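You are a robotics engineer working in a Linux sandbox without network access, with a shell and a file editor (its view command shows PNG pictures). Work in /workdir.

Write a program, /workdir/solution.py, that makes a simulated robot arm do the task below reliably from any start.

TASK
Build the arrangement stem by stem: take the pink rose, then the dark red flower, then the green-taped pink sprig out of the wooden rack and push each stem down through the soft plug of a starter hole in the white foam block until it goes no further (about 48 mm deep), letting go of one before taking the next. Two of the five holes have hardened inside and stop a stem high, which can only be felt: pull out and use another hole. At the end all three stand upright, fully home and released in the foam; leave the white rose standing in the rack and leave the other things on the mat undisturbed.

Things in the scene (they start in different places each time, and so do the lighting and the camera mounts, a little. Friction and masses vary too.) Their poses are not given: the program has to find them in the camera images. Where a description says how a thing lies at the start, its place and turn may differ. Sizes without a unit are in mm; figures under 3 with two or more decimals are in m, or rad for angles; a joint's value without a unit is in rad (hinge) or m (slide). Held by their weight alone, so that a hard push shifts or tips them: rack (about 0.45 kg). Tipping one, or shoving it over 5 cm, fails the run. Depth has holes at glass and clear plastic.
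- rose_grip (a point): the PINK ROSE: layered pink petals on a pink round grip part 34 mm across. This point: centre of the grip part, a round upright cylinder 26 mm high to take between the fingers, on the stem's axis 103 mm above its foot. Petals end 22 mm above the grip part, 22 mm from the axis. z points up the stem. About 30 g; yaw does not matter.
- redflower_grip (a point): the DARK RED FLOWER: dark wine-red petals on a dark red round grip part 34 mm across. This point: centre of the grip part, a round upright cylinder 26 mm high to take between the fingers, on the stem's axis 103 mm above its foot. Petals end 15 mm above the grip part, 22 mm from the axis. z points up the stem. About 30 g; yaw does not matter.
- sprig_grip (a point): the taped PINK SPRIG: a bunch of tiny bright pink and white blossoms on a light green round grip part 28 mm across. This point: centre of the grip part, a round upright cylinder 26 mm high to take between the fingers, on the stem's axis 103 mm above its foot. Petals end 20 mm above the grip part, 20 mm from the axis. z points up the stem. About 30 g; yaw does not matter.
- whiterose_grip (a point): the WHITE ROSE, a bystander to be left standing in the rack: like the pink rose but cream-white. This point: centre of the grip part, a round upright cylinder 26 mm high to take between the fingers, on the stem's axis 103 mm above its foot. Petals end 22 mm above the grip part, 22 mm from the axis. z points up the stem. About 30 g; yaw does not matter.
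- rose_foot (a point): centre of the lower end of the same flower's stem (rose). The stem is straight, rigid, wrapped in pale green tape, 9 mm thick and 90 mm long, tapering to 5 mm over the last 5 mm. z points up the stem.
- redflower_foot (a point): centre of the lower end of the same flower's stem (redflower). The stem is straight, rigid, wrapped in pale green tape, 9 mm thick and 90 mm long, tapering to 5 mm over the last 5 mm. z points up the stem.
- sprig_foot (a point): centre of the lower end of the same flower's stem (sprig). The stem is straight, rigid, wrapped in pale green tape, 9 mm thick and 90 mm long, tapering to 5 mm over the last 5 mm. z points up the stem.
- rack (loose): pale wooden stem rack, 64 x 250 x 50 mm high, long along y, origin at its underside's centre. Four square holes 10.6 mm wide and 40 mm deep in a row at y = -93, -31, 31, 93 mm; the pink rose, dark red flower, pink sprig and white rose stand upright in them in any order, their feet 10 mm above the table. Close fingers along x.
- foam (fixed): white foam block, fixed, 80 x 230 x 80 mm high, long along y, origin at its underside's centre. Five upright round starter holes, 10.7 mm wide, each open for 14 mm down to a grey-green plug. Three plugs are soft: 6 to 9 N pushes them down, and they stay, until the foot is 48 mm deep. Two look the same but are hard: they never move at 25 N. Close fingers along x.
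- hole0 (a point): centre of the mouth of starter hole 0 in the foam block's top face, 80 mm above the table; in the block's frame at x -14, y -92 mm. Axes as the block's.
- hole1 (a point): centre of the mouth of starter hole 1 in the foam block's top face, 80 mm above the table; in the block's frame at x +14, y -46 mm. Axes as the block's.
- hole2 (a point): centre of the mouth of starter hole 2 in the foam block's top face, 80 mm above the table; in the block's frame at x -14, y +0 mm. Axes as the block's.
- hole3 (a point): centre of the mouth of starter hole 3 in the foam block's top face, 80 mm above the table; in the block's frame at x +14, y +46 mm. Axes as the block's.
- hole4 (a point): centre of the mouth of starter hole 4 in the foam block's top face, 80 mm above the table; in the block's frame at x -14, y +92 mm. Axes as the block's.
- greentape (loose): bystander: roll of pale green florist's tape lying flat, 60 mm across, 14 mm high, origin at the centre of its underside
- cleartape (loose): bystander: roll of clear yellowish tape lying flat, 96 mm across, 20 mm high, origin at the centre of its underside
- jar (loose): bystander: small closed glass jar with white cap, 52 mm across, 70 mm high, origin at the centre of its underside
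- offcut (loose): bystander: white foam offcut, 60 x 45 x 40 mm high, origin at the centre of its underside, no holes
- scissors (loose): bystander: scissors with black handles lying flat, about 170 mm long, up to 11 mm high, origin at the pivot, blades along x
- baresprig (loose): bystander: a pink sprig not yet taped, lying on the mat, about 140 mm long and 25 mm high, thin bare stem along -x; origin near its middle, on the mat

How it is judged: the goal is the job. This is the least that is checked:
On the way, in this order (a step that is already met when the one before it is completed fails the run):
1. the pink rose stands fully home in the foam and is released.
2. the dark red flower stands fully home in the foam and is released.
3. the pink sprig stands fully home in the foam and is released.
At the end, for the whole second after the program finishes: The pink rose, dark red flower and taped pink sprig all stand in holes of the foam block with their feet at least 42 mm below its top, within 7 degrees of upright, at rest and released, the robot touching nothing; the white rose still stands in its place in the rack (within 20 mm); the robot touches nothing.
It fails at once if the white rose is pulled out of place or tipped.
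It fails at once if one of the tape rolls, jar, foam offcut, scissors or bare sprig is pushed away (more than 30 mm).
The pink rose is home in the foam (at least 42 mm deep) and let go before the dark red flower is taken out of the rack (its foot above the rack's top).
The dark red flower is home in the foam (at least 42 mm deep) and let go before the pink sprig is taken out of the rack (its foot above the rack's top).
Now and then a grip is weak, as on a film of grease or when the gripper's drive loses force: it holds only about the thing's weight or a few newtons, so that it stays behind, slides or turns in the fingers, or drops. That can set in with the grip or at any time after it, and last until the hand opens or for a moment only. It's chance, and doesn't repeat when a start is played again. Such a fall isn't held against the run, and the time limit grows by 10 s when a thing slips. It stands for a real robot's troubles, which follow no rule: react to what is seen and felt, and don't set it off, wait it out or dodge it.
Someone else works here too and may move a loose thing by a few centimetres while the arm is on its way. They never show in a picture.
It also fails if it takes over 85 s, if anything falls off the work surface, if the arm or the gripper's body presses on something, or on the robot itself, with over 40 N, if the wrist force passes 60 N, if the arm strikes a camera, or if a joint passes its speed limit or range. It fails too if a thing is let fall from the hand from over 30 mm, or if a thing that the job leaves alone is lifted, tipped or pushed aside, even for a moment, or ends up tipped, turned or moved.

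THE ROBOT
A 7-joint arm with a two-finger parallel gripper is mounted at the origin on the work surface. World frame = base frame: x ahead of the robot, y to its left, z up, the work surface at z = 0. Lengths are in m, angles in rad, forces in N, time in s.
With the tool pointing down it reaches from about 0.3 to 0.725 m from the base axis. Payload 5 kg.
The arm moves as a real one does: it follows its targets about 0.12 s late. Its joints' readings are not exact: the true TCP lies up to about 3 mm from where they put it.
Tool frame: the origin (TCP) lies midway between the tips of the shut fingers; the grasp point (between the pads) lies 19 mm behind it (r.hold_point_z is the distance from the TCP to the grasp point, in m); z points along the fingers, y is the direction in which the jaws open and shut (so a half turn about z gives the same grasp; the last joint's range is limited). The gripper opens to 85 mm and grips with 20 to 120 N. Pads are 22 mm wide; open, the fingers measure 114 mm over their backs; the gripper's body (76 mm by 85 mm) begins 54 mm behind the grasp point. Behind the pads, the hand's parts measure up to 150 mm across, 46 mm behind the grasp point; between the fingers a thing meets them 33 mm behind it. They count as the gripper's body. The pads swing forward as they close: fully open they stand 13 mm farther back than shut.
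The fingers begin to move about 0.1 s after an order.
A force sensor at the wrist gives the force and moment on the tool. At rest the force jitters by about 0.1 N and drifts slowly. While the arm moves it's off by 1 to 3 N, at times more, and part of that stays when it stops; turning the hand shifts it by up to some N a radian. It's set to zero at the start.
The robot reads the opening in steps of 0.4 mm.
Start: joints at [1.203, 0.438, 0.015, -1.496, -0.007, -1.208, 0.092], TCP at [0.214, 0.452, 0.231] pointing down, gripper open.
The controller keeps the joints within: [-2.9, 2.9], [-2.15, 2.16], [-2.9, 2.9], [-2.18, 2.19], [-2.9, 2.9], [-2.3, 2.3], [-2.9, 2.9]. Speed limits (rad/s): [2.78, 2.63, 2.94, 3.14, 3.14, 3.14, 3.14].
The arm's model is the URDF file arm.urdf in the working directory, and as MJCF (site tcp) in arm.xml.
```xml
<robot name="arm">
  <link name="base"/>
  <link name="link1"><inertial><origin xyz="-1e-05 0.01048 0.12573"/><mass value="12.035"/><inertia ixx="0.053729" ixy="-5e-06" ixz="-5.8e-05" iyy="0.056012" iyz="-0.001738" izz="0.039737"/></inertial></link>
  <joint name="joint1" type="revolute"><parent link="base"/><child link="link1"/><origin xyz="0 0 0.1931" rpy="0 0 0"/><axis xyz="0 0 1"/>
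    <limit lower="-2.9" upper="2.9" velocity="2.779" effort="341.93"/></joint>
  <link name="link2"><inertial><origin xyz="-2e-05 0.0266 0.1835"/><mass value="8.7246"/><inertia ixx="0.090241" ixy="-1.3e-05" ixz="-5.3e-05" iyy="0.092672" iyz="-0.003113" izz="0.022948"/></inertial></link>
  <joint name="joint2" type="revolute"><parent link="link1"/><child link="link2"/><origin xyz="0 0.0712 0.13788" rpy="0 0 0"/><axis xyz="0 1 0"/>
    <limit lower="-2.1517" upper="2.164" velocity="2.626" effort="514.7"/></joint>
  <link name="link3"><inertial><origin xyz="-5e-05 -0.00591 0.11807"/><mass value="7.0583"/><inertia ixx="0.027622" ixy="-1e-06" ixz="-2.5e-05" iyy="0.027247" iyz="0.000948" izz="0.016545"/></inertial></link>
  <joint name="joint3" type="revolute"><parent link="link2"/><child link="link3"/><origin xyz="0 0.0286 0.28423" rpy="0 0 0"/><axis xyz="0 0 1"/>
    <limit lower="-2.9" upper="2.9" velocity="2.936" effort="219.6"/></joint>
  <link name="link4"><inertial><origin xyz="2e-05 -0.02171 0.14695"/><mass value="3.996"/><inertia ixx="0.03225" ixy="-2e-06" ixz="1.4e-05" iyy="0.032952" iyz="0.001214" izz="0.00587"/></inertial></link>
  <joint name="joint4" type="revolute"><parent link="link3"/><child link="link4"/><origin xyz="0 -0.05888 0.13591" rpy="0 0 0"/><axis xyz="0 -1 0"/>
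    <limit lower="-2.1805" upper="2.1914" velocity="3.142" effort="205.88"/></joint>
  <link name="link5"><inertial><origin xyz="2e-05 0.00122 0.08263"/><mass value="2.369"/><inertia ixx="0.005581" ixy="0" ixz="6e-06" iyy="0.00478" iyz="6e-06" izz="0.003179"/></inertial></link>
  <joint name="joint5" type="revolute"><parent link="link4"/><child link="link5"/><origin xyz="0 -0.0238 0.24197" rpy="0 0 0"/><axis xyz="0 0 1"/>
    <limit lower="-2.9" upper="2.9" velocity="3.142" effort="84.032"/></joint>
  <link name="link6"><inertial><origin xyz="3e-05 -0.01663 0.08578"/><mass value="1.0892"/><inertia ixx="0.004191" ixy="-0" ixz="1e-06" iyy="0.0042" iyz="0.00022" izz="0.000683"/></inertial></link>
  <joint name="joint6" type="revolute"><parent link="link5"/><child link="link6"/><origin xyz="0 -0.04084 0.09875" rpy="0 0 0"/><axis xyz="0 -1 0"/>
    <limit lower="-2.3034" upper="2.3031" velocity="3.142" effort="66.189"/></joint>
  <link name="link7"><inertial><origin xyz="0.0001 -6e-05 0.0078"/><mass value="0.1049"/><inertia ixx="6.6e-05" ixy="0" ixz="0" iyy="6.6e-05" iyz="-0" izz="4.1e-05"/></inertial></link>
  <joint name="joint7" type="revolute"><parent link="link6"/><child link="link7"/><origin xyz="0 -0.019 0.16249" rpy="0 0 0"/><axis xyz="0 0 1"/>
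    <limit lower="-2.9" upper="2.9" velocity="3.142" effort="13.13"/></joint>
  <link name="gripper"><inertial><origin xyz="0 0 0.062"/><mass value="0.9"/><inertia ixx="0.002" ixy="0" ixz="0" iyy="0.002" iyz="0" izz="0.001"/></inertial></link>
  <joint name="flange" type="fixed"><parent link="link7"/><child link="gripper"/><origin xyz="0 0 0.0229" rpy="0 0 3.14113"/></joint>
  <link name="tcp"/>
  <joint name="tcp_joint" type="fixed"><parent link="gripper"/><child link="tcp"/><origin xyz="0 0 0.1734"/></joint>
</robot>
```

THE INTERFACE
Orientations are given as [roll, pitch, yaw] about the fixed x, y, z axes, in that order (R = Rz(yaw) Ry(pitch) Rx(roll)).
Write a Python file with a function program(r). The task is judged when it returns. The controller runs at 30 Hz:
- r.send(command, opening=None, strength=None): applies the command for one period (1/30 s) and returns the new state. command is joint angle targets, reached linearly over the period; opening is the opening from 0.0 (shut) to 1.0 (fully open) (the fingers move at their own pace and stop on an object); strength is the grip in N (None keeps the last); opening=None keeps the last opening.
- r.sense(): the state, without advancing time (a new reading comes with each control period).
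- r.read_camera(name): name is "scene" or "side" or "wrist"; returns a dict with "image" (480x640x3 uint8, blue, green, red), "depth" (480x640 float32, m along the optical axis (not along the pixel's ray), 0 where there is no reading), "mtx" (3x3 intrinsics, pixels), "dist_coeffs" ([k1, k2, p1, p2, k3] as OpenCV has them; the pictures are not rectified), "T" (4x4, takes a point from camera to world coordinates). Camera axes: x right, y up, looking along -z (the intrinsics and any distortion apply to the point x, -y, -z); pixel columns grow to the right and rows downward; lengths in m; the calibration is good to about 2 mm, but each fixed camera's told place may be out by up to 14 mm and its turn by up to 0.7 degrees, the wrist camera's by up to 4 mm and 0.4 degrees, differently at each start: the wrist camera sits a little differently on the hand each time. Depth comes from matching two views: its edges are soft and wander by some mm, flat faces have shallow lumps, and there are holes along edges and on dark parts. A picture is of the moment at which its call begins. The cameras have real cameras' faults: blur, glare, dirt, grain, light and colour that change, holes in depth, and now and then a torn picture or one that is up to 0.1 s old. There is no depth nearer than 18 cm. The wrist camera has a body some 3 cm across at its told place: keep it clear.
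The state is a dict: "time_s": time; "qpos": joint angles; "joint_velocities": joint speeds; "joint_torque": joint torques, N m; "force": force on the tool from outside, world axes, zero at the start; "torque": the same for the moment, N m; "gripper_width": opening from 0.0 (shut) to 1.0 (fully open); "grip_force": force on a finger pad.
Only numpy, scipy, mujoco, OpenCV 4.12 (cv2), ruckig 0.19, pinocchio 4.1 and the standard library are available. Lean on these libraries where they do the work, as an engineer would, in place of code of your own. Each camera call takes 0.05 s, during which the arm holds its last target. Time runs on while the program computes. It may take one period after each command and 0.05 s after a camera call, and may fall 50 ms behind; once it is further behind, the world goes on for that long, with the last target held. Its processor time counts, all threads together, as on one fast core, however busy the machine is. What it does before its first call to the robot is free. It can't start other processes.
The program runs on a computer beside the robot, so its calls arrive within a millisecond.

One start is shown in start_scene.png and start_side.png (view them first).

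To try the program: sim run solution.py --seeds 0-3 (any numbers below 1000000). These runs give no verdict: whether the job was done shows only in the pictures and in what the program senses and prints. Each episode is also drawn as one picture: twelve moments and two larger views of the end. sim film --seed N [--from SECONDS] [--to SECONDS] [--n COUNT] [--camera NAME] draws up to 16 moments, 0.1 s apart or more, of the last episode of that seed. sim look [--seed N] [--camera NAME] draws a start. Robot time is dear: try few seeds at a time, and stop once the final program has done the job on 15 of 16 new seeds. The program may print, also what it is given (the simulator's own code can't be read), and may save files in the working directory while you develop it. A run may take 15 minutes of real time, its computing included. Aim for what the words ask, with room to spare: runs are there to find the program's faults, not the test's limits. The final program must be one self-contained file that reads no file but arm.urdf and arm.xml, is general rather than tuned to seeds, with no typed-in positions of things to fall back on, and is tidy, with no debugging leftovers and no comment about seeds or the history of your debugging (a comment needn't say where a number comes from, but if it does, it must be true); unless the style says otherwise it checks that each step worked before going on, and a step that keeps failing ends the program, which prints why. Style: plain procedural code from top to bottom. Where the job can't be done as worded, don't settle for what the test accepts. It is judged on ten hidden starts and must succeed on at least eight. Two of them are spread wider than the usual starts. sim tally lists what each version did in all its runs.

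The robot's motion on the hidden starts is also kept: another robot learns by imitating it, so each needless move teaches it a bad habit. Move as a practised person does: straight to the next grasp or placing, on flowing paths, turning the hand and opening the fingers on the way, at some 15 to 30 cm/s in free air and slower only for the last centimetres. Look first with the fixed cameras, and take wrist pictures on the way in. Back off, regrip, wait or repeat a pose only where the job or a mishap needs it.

View /workdir/start_scene.png

View /workdir/start_side.png

```bash
cd /workdir; ls -la; cat arm.xml; sim --help; sim run --help; sim look --help; sim film --help; nproc; python -V
```

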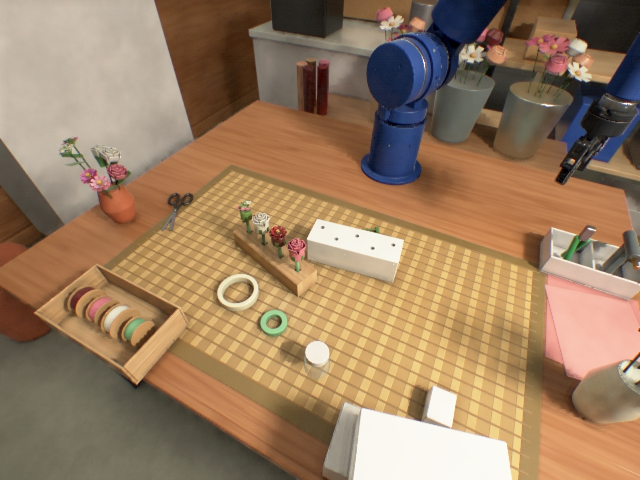

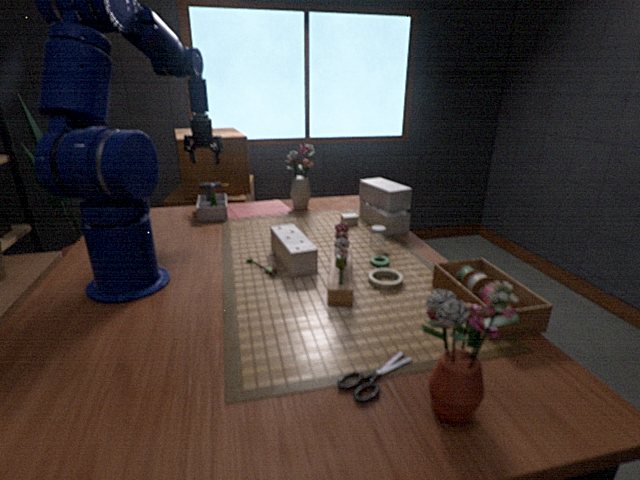

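```text
total 960
drwxr-xr-x  3 agent agent   4096 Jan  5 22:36 .
drwxr-xr-x 23 root  root    4096 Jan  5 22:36 ..
-rw-r--r--  1 agent agent   3484 Jan  1  1970 arm.urdf
-rw-r--r--  1 agent agent   2420 Jan  1  1970 arm.xml
drwxr-xr-x  2 agent agent   4096 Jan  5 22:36 pics
-rw-r--r--  1 agent agent 442751 Jan  1  1970 start_scene.png
-rw-r--r--  1 agent agent 513996 Jan  1  1970 start_side.png
<mujoco model="arm">
  <compiler angle="radian" eulerseq="XYZ"/>
  <worldbody>
    <body name="link1" pos="0 0 0.1931" euler="0 0 0">
      <joint name="joint1" axis="0 0 1" range="-2.9 2.9" armature="19.1"/>
      <inertial pos="-1e-05 0.01048 0.12573" mass="12.035" fullinertia="0.053729 0.056012 0.039737 -5e-06 -5.8e-05 -0.001738"/>
      <body name="link2" pos="0 0.0712 0.13788" euler="0 0 0">
        <joint name="joint2" axis="0 1 0" range="-2.1517 2.164" armature="32.9"/>
        <inertial pos="-2e-05 0.0266 0.1835" mass="8.7246" fullinertia="0.090241 0.092672 0.022948 -1.3e-05 -5.3e-05 -0.003113"/>
        <body name="link3" pos="0 0.0286 0.28423" euler="0 0 0">
          <joint name="joint3" axis="0 0 1" range="-2.9 2.9" armature="10.7"/>
          <inertial pos="-5e-05 -0.00591 0.11807" mass="7.0583" fullinertia="0.027622 0.027247 0.016545 -1e-06 -2.5e-05 0.000948"/>
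          <body name="link4" pos="0 -0.05888 0.13591" euler="0 0 0">
            <joint name="joint4" axis="0 -1 0" range="-2.1805 2.1914" armature="6.31"/>
            <inertial pos="2e-05 -0.02171 0.14695" mass="3.996" fullinertia="0.03225 0.032952 0.00587 -2e-06 1.4e-05 0.001214"/>
            <body name="link5" pos="0 -0.0238 0.24197" euler="0 0 0">
              <joint name="joint5" axis="0 0 1" range="-2.9 2.9" armature="0.652"/>
              <inertial pos="2e-05 0.00122 0.08263" mass="2.369" fullinertia="0.005581 0.00478 0.003179 0 6e-06 6e-06"/>
              <body name="link6" pos="0 -0.04084 0.09875" euler="0 0 0">
                <joint name="joint6" axis="0 -1 0" range="-2.3034 2.3031" armature="0.427"/>
                <inertial pos="3e-05 -0.01663 0.08578" mass="1.0892" fullinertia="0.004191 0.0042 0.000683 -0 1e-06 0.00022"/>
                <body name="link7" pos="0 -0.019 0.16249" euler="0 0 0">
                  <joint name="joint7" axis="0 0 1" range="-2.9 2.9" armature="0.0923"/>
                  <inertial pos="0.0001 -6e-05 0.0078" mass="0.1049" fullinertia="6.6e-05 6.6e-05 4.1e-05 0 0 -0"/>
                  <body name="gripper" pos="0 0 0.0229" euler="0 0 3.14113">
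                    <inertial pos="0 0 0.062" mass="0.9" diaginertia="0.002 0.002 0.001"/>
                    <site name="tcp" pos="0 0 0.1734"/>
                  </body>
                </body>
              </body>
            </body>
          </body>
        </body>
      </body>
    </body>
  </worldbody>
</mujoco>usage: sim [-h] {run,look,film,tally} ...

positional arguments:
  {run,look,film,tally}

options:
  -h, --help            show this help message and exit
usage: sim run [-h] [--seeds SEEDS] [--film] program

positional arguments:
  program

options:
  -h, --help     show this help message and exit
  --seeds SEEDS
  --film
usage: sim look [-h] [--seed SEED] [--camera CAMERA]

options:
  -h, --help       show this help message and exit
  --seed SEED
  --camera CAMERA
usage: sim film [-h] [--seed SEED] [--from START] [--to STOP] [--n N]
                [--camera CAMERA]

options:
  -h, --help       show this help message and exit
  --seed SEED
  --from START
  --to STOP
  --n N
  --camera CAMERA
4
Python 3.13.15
```

```bash
cd /workdir; mkdir -p data; cat > grab.py <<'E'
import numpy as np, pickle, os, time
def program(r):
    d={}
    for n in ("scene","side","wrist"):
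        d[n]=r.read_camera(n)
    d['scene2']=r.read_camera('scene')
    d['state']=r.sense()
    print(d['state'], r.hold_point_z, [a for a in dir(r) if a[0]!='_'])
    for n in ("scene","side","wrist"):
        print(n,d[n]['mtx'].round(1).tolist(),d[n]['dist_coeffs'],np.round(d[n]['T'],3).tolist())
    f='data/g_%d.pkl'%time.time_ns()
    print(f)
    pickle.dump(d,open(f,'wb'))
E
time sim run grab.py --seeds 0-7; ls data pics
```

```text
seed 0: ran (1.5 s)
  peaks (forces smoothed over 0.04 s; joint_speed as a share of its limit): {'wrist_N': 0.04, 'joint_speed': 0.0}
  printed:
    {'time_s': 0.2, 'qpos': array([ 1.20329106,  0.43814126,  0.01508029, -1.49679757, -0.00672647,
           -1.20799612,  0.09168585]), 'joint_velocities': array([-1.06335884e-05, -1.27266918e-04,  4.87115424e-04,  5.27630428e-04,
            4.43912775e-04, -3.75487200e-04,  1.99662148e-04]), 'joint_torque': array([ 3.80991997e-03, -7.46117979e+01, -3.46897110e+00,  2.75143409e+01,
           -1.06103789e+00, -3.94241608e-04,  2.21501534e-03]), 'force': array([-0.10986647, -0.007417  , -0.10075785]), 'torque': array([0.00508514, 0.00373153, 0.00167587]), 'grip_force': 0.0, 'gripper_width': 1.0001170960187353} 0.0187 ['MotionError', 'hold_point_z', 'read_camera', 'send', 'sense']
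    scene [[328.0, 0.0, 319.5], [0.0, 328.0, 239.5], [0.0, 0.0, 1.0]] [-0.0058  0.0002  0.      0.      0.    ] [[-0.431, -0.66, 0.615, 1.013], [0.902, -0.325, 0.283, 0.189], [0.013, 0.677, 0.736, 0.669], [0.0, 0.0, 0.0, 1.0]]
    side [[392.8, 0.0, 321.9], [0.0, 392.2, 243.2], [0.0, 0.0, 1.0]] [-0.05363  0.0599   0.00045  0.00134 -0.0205 ] [[0.973, 0.107, -0.206, 0.303], [-0.231, 0.373, -0.899, -1.067], [-0.019, 0.922, 0.387, 0.536], [0.0, 0.0, 0.0, 1.0]]
    wrist [[487.7, 0.0, 324.0], [0.0, 487.7, 237.2], [0.0, 0.0, 1.0]] [0. 0. 0. 0. 0.] [[0.904, 0.407, 0.132, 0.227], [-0.428, 0.86, 0.278, 0.532], [-0.0, -0.307, 0.952, 0.374], [0.0, 0.0, 0.0, 1.0]]
    data/g_1799188694597897762.pkl
seed 1: ran (1.5 s)
  peaks (forces smoothed over 0.04 s; joint_speed as a share of its limit): {'wrist_N': 0.04, 'joint_speed': 0.0}
  printed:
    {'time_s': 0.2, 'qpos': array([ 1.20329299,  0.43815603,  0.01507116, -1.49684277, -0.00671173,
           -1.20800492,  0.09170293]), 'joint_velocities': array([ 1.58919140e-04,  2.81071152e-04,  5.68982670e-05,  6.81671817e-05,
           -1.66652430e-04, -2.39307413e-04,  6.60212738e-05]), 'joint_torque': array([ 7.54886996e-03, -7.45986740e+01, -3.45728048e+00,  2.75217680e+01,
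           -1.09314461e+00, -3.33613431e-03, -2.69288050e-02]), 'force': array([-0.03192826, -0.02832298, -0.05916087]), 'torque': array([ 0.00508086, -0.00012651, -0.00180788]), 'grip_force': 0.0, 'gripper_width': 1.0001170960187353} 0.0187 ['MotionError', 'hold_point_z', 'read_camera', 'send', 'sense']
    scene [[328.0, 0.0, 319.5], [0.0, 328.0, 239.5], [0.0, 0.0, 1.0]] [-0.0058  0.0002  0.      0.      0.    ] [[-0.479, -0.671, 0.566, 1.001], [0.878, -0.358, 0.319, 0.212], [-0.011, 0.65, 0.76, 0.661], [0.0, 0.0, 0.0, 1.0]]
    side [[392.8, 0.0, 321.9], [0.0, 392.2, 243.2], [0.0, 0.0, 1.0]] [-0.05363  0.0599   0.00045  0.00134 -0.0205 ] [[0.979, 0.085, -0.183, 0.319], [-0.202, 0.369, -0.907, -1.071], [-0.009, 0.925, 0.379, 0.532], [0.0, 0.0, 0.0, 1.0]]
    wrist [[487.7, 0.0, 324.0], [0.0, 487.7, 237.2], [0.0, 0.0, 1.0]] [0. 0. 0. 0. 0.] [[0.904, 0.407, 0.132, 0.227], [-0.428, 0.86, 0.278, 0.532], [-0.0, -0.307, 0.952, 0.374], [0.0, 0.0, 0.0, 1.0]]
    data/g_1799188693185243334.pkl
seed 2: ran (1.5 s)
  peaks (forces smoothed over 0.04 s; joint_speed as a share of its limit): {'wrist_N': 0.04, 'joint_speed': 0.0}
  printed:
    {'time_s': 0.2, 'qpos': array([ 1.20330426,  0.43812714,  0.01508072, -1.4968047 , -0.00673444,
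           -1.20799723,  0.09170251]), 'joint_velocities': array([-9.77091350e-07,  1.66682359e-04,  6.95960724e-05, -4.78440802e-05,
           -3.58259563e-05, -3.06581510e-04, -2.62761775e-04]), 'joint_torque': array([-1.33135667e-02, -7.45607003e+01, -3.42082924e+00,  2.75226040e+01,
           -1.10391252e+00, -2.75514785e-02, -7.33957729e-03]), 'force': array([-0.05923286, -0.07246569, -0.09490545]), 'torque': array([-0.00770921,  0.00146318, -0.00184471]), 'grip_force': 0.0, 'gripper_width': 1.0001170960187353} 0.0187 ['MotionError', 'hold_point_z', 'read_camera', 'send', 'sense']
    scene [[328.0, 0.0, 319.5], [0.0, 328.0, 239.5], [0.0, 0.0, 1.0]] [-0.0058  0.0002  0.      0.      0.    ] [[-0.483, -0.646, 0.591, 0.983], [0.875, -0.371, 0.31, 0.222], [0.02, 0.667, 0.745, 0.655], [0.0, 0.0, 0.0, 1.0]]
    side [[392.8, 0.0, 321.9], [0.0, 392.2, 243.2], [0.0, 0.0, 1.0]] [-0.05363  0.0599   0.00045  0.00134 -0.0205 ] [[0.977, 0.052, -0.207, 0.307], [-0.212, 0.364, -0.907, -1.055], [0.028, 0.93, 0.367, 0.542], [0.0, 0.0, 0.0, 1.0]]
    wrist [[487.7, 0.0, 324.0], [0.0, 487.7, 237.2], [0.0, 0.0, 1.0]] [0. 0. 0. 0. 0.] [[0.904, 0.407, 0.132, 0.227], [-0.428, 0.86, 0.278, 0.532], [-0.0, -0.307, 0.952, 0.374], [0.0, 0.0, 0.0, 1.0]]
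    data/g_1799188692220046127.pkl
seed 3: ran (1.5 s)
  peaks (forces smoothed over 0.04 s; joint_speed as a share of its limit): {'wrist_N': 0.04, 'joint_speed': 0.0}
  printed:
    {'time_s': 0.2, 'qpos': array([ 1.20327732,  0.43814057,  0.01507388, -1.49680338, -0.00671606,
           -1.20800516,  0.09169456]), 'joint_velocities': array([ 1.71841639e-04, -1.09446767e-04, -1.49687783e-04,  3.23869208e-04,
            4.80357533e-05, -4.03697188e-04, -3.23773186e-05]), 'joint_torque': array([ 3.36196596e-03, -7.46002003e+01, -3.43924648e+00,  2.75275205e+01,
           -1.08785978e+00,  1.62280020e-02,  9.95675732e-03]), 'force': array([ 0.0075978 , -0.07157646,  0.04244006]), 'torque': array([-0.00061456, -0.00160103, -0.00117216]), 'grip_force': 0.0, 'gripper_width': 1.0001170960187353} 0.0187 ['MotionError', 'hold_point_z', 'read_camera', 'send', 'sense']
    scene [[328.0, 0.0, 319.5], [0.0, 328.0, 239.5], [0.0, 0.0, 1.0]] [-0.0058  0.0002  0.      0.      0.    ] [[-0.494, -0.632, 0.597, 1.003], [0.87, -0.354, 0.344, 0.224], [-0.006, 0.689, 0.724, 0.656], [0.0, 0.0, 0.0, 1.0]]
    side [[392.8, 0.0, 321.9], [0.0, 392.2, 243.2], [0.0, 0.0, 1.0]] [-0.05363  0.0599   0.00045  0.00134 -0.0205 ] [[0.98, 0.063, -0.187, 0.32], [-0.196, 0.389, -0.9, -1.049], [0.016, 0.919, 0.394, 0.532], [0.0, 0.0, 0.0, 1.0]]
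    wrist [[487.7, 0.0, 324.0], [0.0, 487.7, 237.2], [0.0, 0.0, 1.0]] [0. 0. 0. 0. 0.] [[0.904, 0.407, 0.132, 0.227], [-0.428, 0.86, 0.278, 0.532], [-0.0, -0.307, 0.952, 0.374], [0.0, 0.0, 0.0, 1.0]]
    data/g_1799188695038268193.pkl
seed 4: ran (1.5 s)
  peaks (forces smoothed over 0.04 s; joint_speed as a share of its limit): {'wrist_N': 0.04, 'joint_speed': 0.0}
  printed:
    {'time_s': 0.2, 'qpos': array([ 1.20329648,  0.43813788,  0.01508414, -1.49680869, -0.00672944,
           -1.20800137,  0.09168568]), 'joint_velocities': array([ 9.05182680e-05, -1.27816461e-04, -2.26595469e-05, -1.27763302e-04,
           -6.91908540e-05, -1.26384431e-03, -1.23539739e-04]), 'joint_torque': array([ 1.19953397e-03, -7.46369814e+01, -3.46153879e+00,  2.75447242e+01,
           -1.08541020e+00, -2.42047069e-02,  4.68936842e-03]), 'force': array([ 0.05445251,  0.00566024, -0.06969092]), 'torque': array([-0.00033628,  0.00188411, -0.00442191]), 'grip_force': 0.0, 'gripper_width': 1.0001170960187353} 0.0187 ['MotionError', 'hold_point_z', 'read_camera', 'send', 'sense']
    scene [[328.0, 0.0, 319.5], [0.0, 328.0, 239.5], [0.0, 0.0, 1.0]] [-0.0058  0.0002  0.      0.      0.    ] [[-0.45, -0.609, 0.653, 1.025], [0.893, -0.32, 0.316, 0.212], [0.017, 0.725, 0.688, 0.658], [0.0, 0.0, 0.0, 1.0]]
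    side [[392.8, 0.0, 321.9], [0.0, 392.2, 243.2], [0.0, 0.0, 1.0]] [-0.05363  0.0599   0.00045  0.00134 -0.0205 ] [[0.968, 0.118, -0.222, 0.296], [-0.251, 0.374, -0.893, -1.062], [-0.023, 0.92, 0.391, 0.531], [0.0, 0.0, 0.0, 1.0]]
    wrist [[487.7, 0.0, 324.0], [0.0, 487.7, 237.2], [0.0, 0.0, 1.0]] [0. 0. 0. 0. 0.] [[0.904, 0.407, 0.132, 0.227], [-0.428, 0.86, 0.278, 0.532], [-0.0, -0.307, 0.952, 0.374], [0.0, 0.0, 0.0, 1.0]]
    data/g_1799188707606513820.pkl
seed 5: ran (1.5 s)
  peaks (forces smoothed over 0.04 s; joint_speed as a share of its limit): {'wrist_N': 0.04, 'joint_speed': 0.0}
  printed:
    {'time_s': 0.2, 'qpos': array([ 1.20330877,  0.43813615,  0.01508203, -1.49680818, -0.00671236,
           -1.20800133,  0.09169079]), 'joint_velocities': array([-0.0002549 ,  0.00086951, -0.00031488,  0.00017844,  0.00024248,
           -0.00056771,  0.00012763]), 'joint_torque': array([-8.06499654e-03, -7.46026222e+01, -3.46136475e+00,  2.75241025e+01,
           -1.07520053e+00,  9.15370660e-03, -5.67493363e-04]), 'force': array([-0.02653576, -0.04834087,  0.09043806]), 'torque': array([-0.00201695, -0.00443366,  0.00105216]), 'grip_force': 0.0, 'gripper_width': 1.0001170960187353} 0.0187 ['MotionError', 'hold_point_z', 'read_camera', 'send', 'sense']
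    scene [[328.0, 0.0, 319.5], [0.0, 328.0, 239.5], [0.0, 0.0, 1.0]] [-0.0058  0.0002  0.      0.      0.    ] [[-0.477, -0.63, 0.613, 1.029], [0.879, -0.34, 0.335, 0.216], [-0.003, 0.698, 0.716, 0.662], [0.0, 0.0, 0.0, 1.0]]
    side [[392.8, 0.0, 321.9], [0.0, 392.2, 243.2], [0.0, 0.0, 1.0]] [-0.05363  0.0599   0.00045  0.00134 -0.0205 ] [[0.979, 0.088, -0.181, 0.305], [-0.201, 0.367, -0.908, -1.072], [-0.013, 0.926, 0.377, 0.555], [0.0, 0.0, 0.0, 1.0]]
    wrist [[487.7, 0.0, 324.0], [0.0, 487.7, 237.2], [0.0, 0.0, 1.0]] [0. 0. 0. 0. 0.] [[0.904, 0.407, 0.132, 0.227], [-0.428, 0.86, 0.278, 0.532], [-0.0, -0.307, 0.952, 0.374], [0.0, 0.0, 0.0, 1.0]]
    data/g_1799188707134442202.pkl
seed 6: ran (1.5 s)
  peaks (forces smoothed over 0.04 s; joint_speed as a share of its limit): {'wrist_N': 0.04, 'joint_speed': 0.0}
  printed:
    {'time_s': 0.2, 'qpos': array([ 1.20331177,  0.43811977,  0.01508273, -1.49679966, -0.00670955,
           -1.20799754,  0.09169966]), 'joint_velocities': array([ 1.31663207e-04,  1.09384489e-03,  2.25593341e-04, -5.95724646e-05,
            1.85330183e-04, -4.56668035e-05,  4.00024351e-04]), 'joint_torque': array([-1.19782980e-02, -7.46191917e+01, -3.42467587e+00,  2.75195823e+01,
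           -1.11240839e+00,  1.44954445e-03, -3.49965200e-03]), 'force': array([ 0.02528357, -0.04476341, -0.08237345]), 'torque': array([ 0.00051186, -0.01005974, -0.00068311]), 'grip_force': 0.0, 'gripper_width': 1.0001170960187353} 0.0187 ['MotionError', 'hold_point_z', 'read_camera', 'send', 'sense']
    scene [[328.0, 0.0, 319.5], [0.0, 328.0, 239.5], [0.0, 0.0, 1.0]] [-0.0058  0.0002  0.      0.      0.    ] [[-0.469, -0.643, 0.605, 1.017], [0.883, -0.35, 0.313, 0.224], [0.01, 0.681, 0.732, 0.672], [0.0, 0.0, 0.0, 1.0]]
    side [[392.8, 0.0, 321.9], [0.0, 392.2, 243.2], [0.0, 0.0, 1.0]] [-0.05363  0.0599   0.00045  0.00134 -0.0205 ] [[0.974, 0.08, -0.212, 0.301], [-0.227, 0.372, -0.9, -1.036], [0.007, 0.925, 0.381, 0.528], [0.0, 0.0, 0.0, 1.0]]
    wrist [[487.7, 0.0, 324.0], [0.0, 487.7, 237.2], [0.0, 0.0, 1.0]] [0. 0. 0. 0. 0.] [[0.904, 0.407, 0.132, 0.227], [-0.428, 0.86, 0.278, 0.532], [-0.0, -0.307, 0.952, 0.374], [0.0, 0.0, 0.0, 1.0]]
    data/g_1799188709762967167.pkl
seed 7: ran (1.5 s)
  peaks (forces smoothed over 0.04 s; joint_speed as a share of its limit): {'wrist_N': 0.04, 'joint_speed': 0.0}
  printed:
    {'time_s': 0.2, 'qpos': array([ 1.2032923 ,  0.43813699,  0.01508382, -1.49681353, -0.00670895,
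           -1.20798013,  0.09171277]), 'joint_velocities': array([ 6.30794421e-04,  5.13036391e-04, -2.78142096e-04, -1.54678993e-04,
            2.71108656e-05, -3.51672683e-04, -6.59742466e-04]), 'joint_torque': array([-3.24845151e-02, -7.46045209e+01, -3.43136611e+00,  2.74842532e+01,
           -1.10209520e+00, -4.97615586e-02, -2.60929406e-02]), 'force': array([-0.01971951, -0.11527664,  0.05789026]), 'torque': array([ 0.00420962, -0.00164591,  0.0021368 ]), 'grip_force': 0.0, 'gripper_width': 1.0001170960187353} 0.0187 ['MotionError', 'hold_point_z', 'read_camera', 'send', 'sense']
    scene [[328.0, 0.0, 319.5], [0.0, 328.0, 239.5], [0.0, 0.0, 1.0]] [-0.0058  0.0002  0.      0.      0.    ] [[-0.448, -0.666, 0.597, 0.986], [0.894, -0.324, 0.309, 0.202], [-0.013, 0.672, 0.74, 0.639], [0.0, 0.0, 0.0, 1.0]]
    side [[392.8, 0.0, 321.9], [0.0, 392.2, 243.2], [0.0, 0.0, 1.0]] [-0.05363  0.0599   0.00045  0.00134 -0.0205 ] [[0.974, 0.111, -0.195, 0.293], [-0.223, 0.371, -0.902, -1.069], [-0.028, 0.922, 0.386, 0.534], [0.0, 0.0, 0.0, 1.0]]
    wrist [[487.7, 0.0, 324.0], [0.0, 487.7, 237.2], [0.0, 0.0, 1.0]] [0. 0. 0. 0. 0.] [[0.904, 0.407, 0.132, 0.227], [-0.428, 0.86, 0.278, 0.532], [-0.0, -0.307, 0.952, 0.374], [0.0, 0.0, 0.0, 1.0]]
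    data/g_1799188710037408148.pkl
8 run
data:
g_1799188692220046127.pkl
g_1799188693185243334.pkl
g_1799188694597897762.pkl
g_1799188695038268193.pkl
g_1799188707134442202.pkl
g_1799188707606513820.pkl
g_1799188709762967167.pkl
g_1799188710037408148.pkl

pics:

real	0m31.789s
user	0m0.046s
sys	0m0.005s
```

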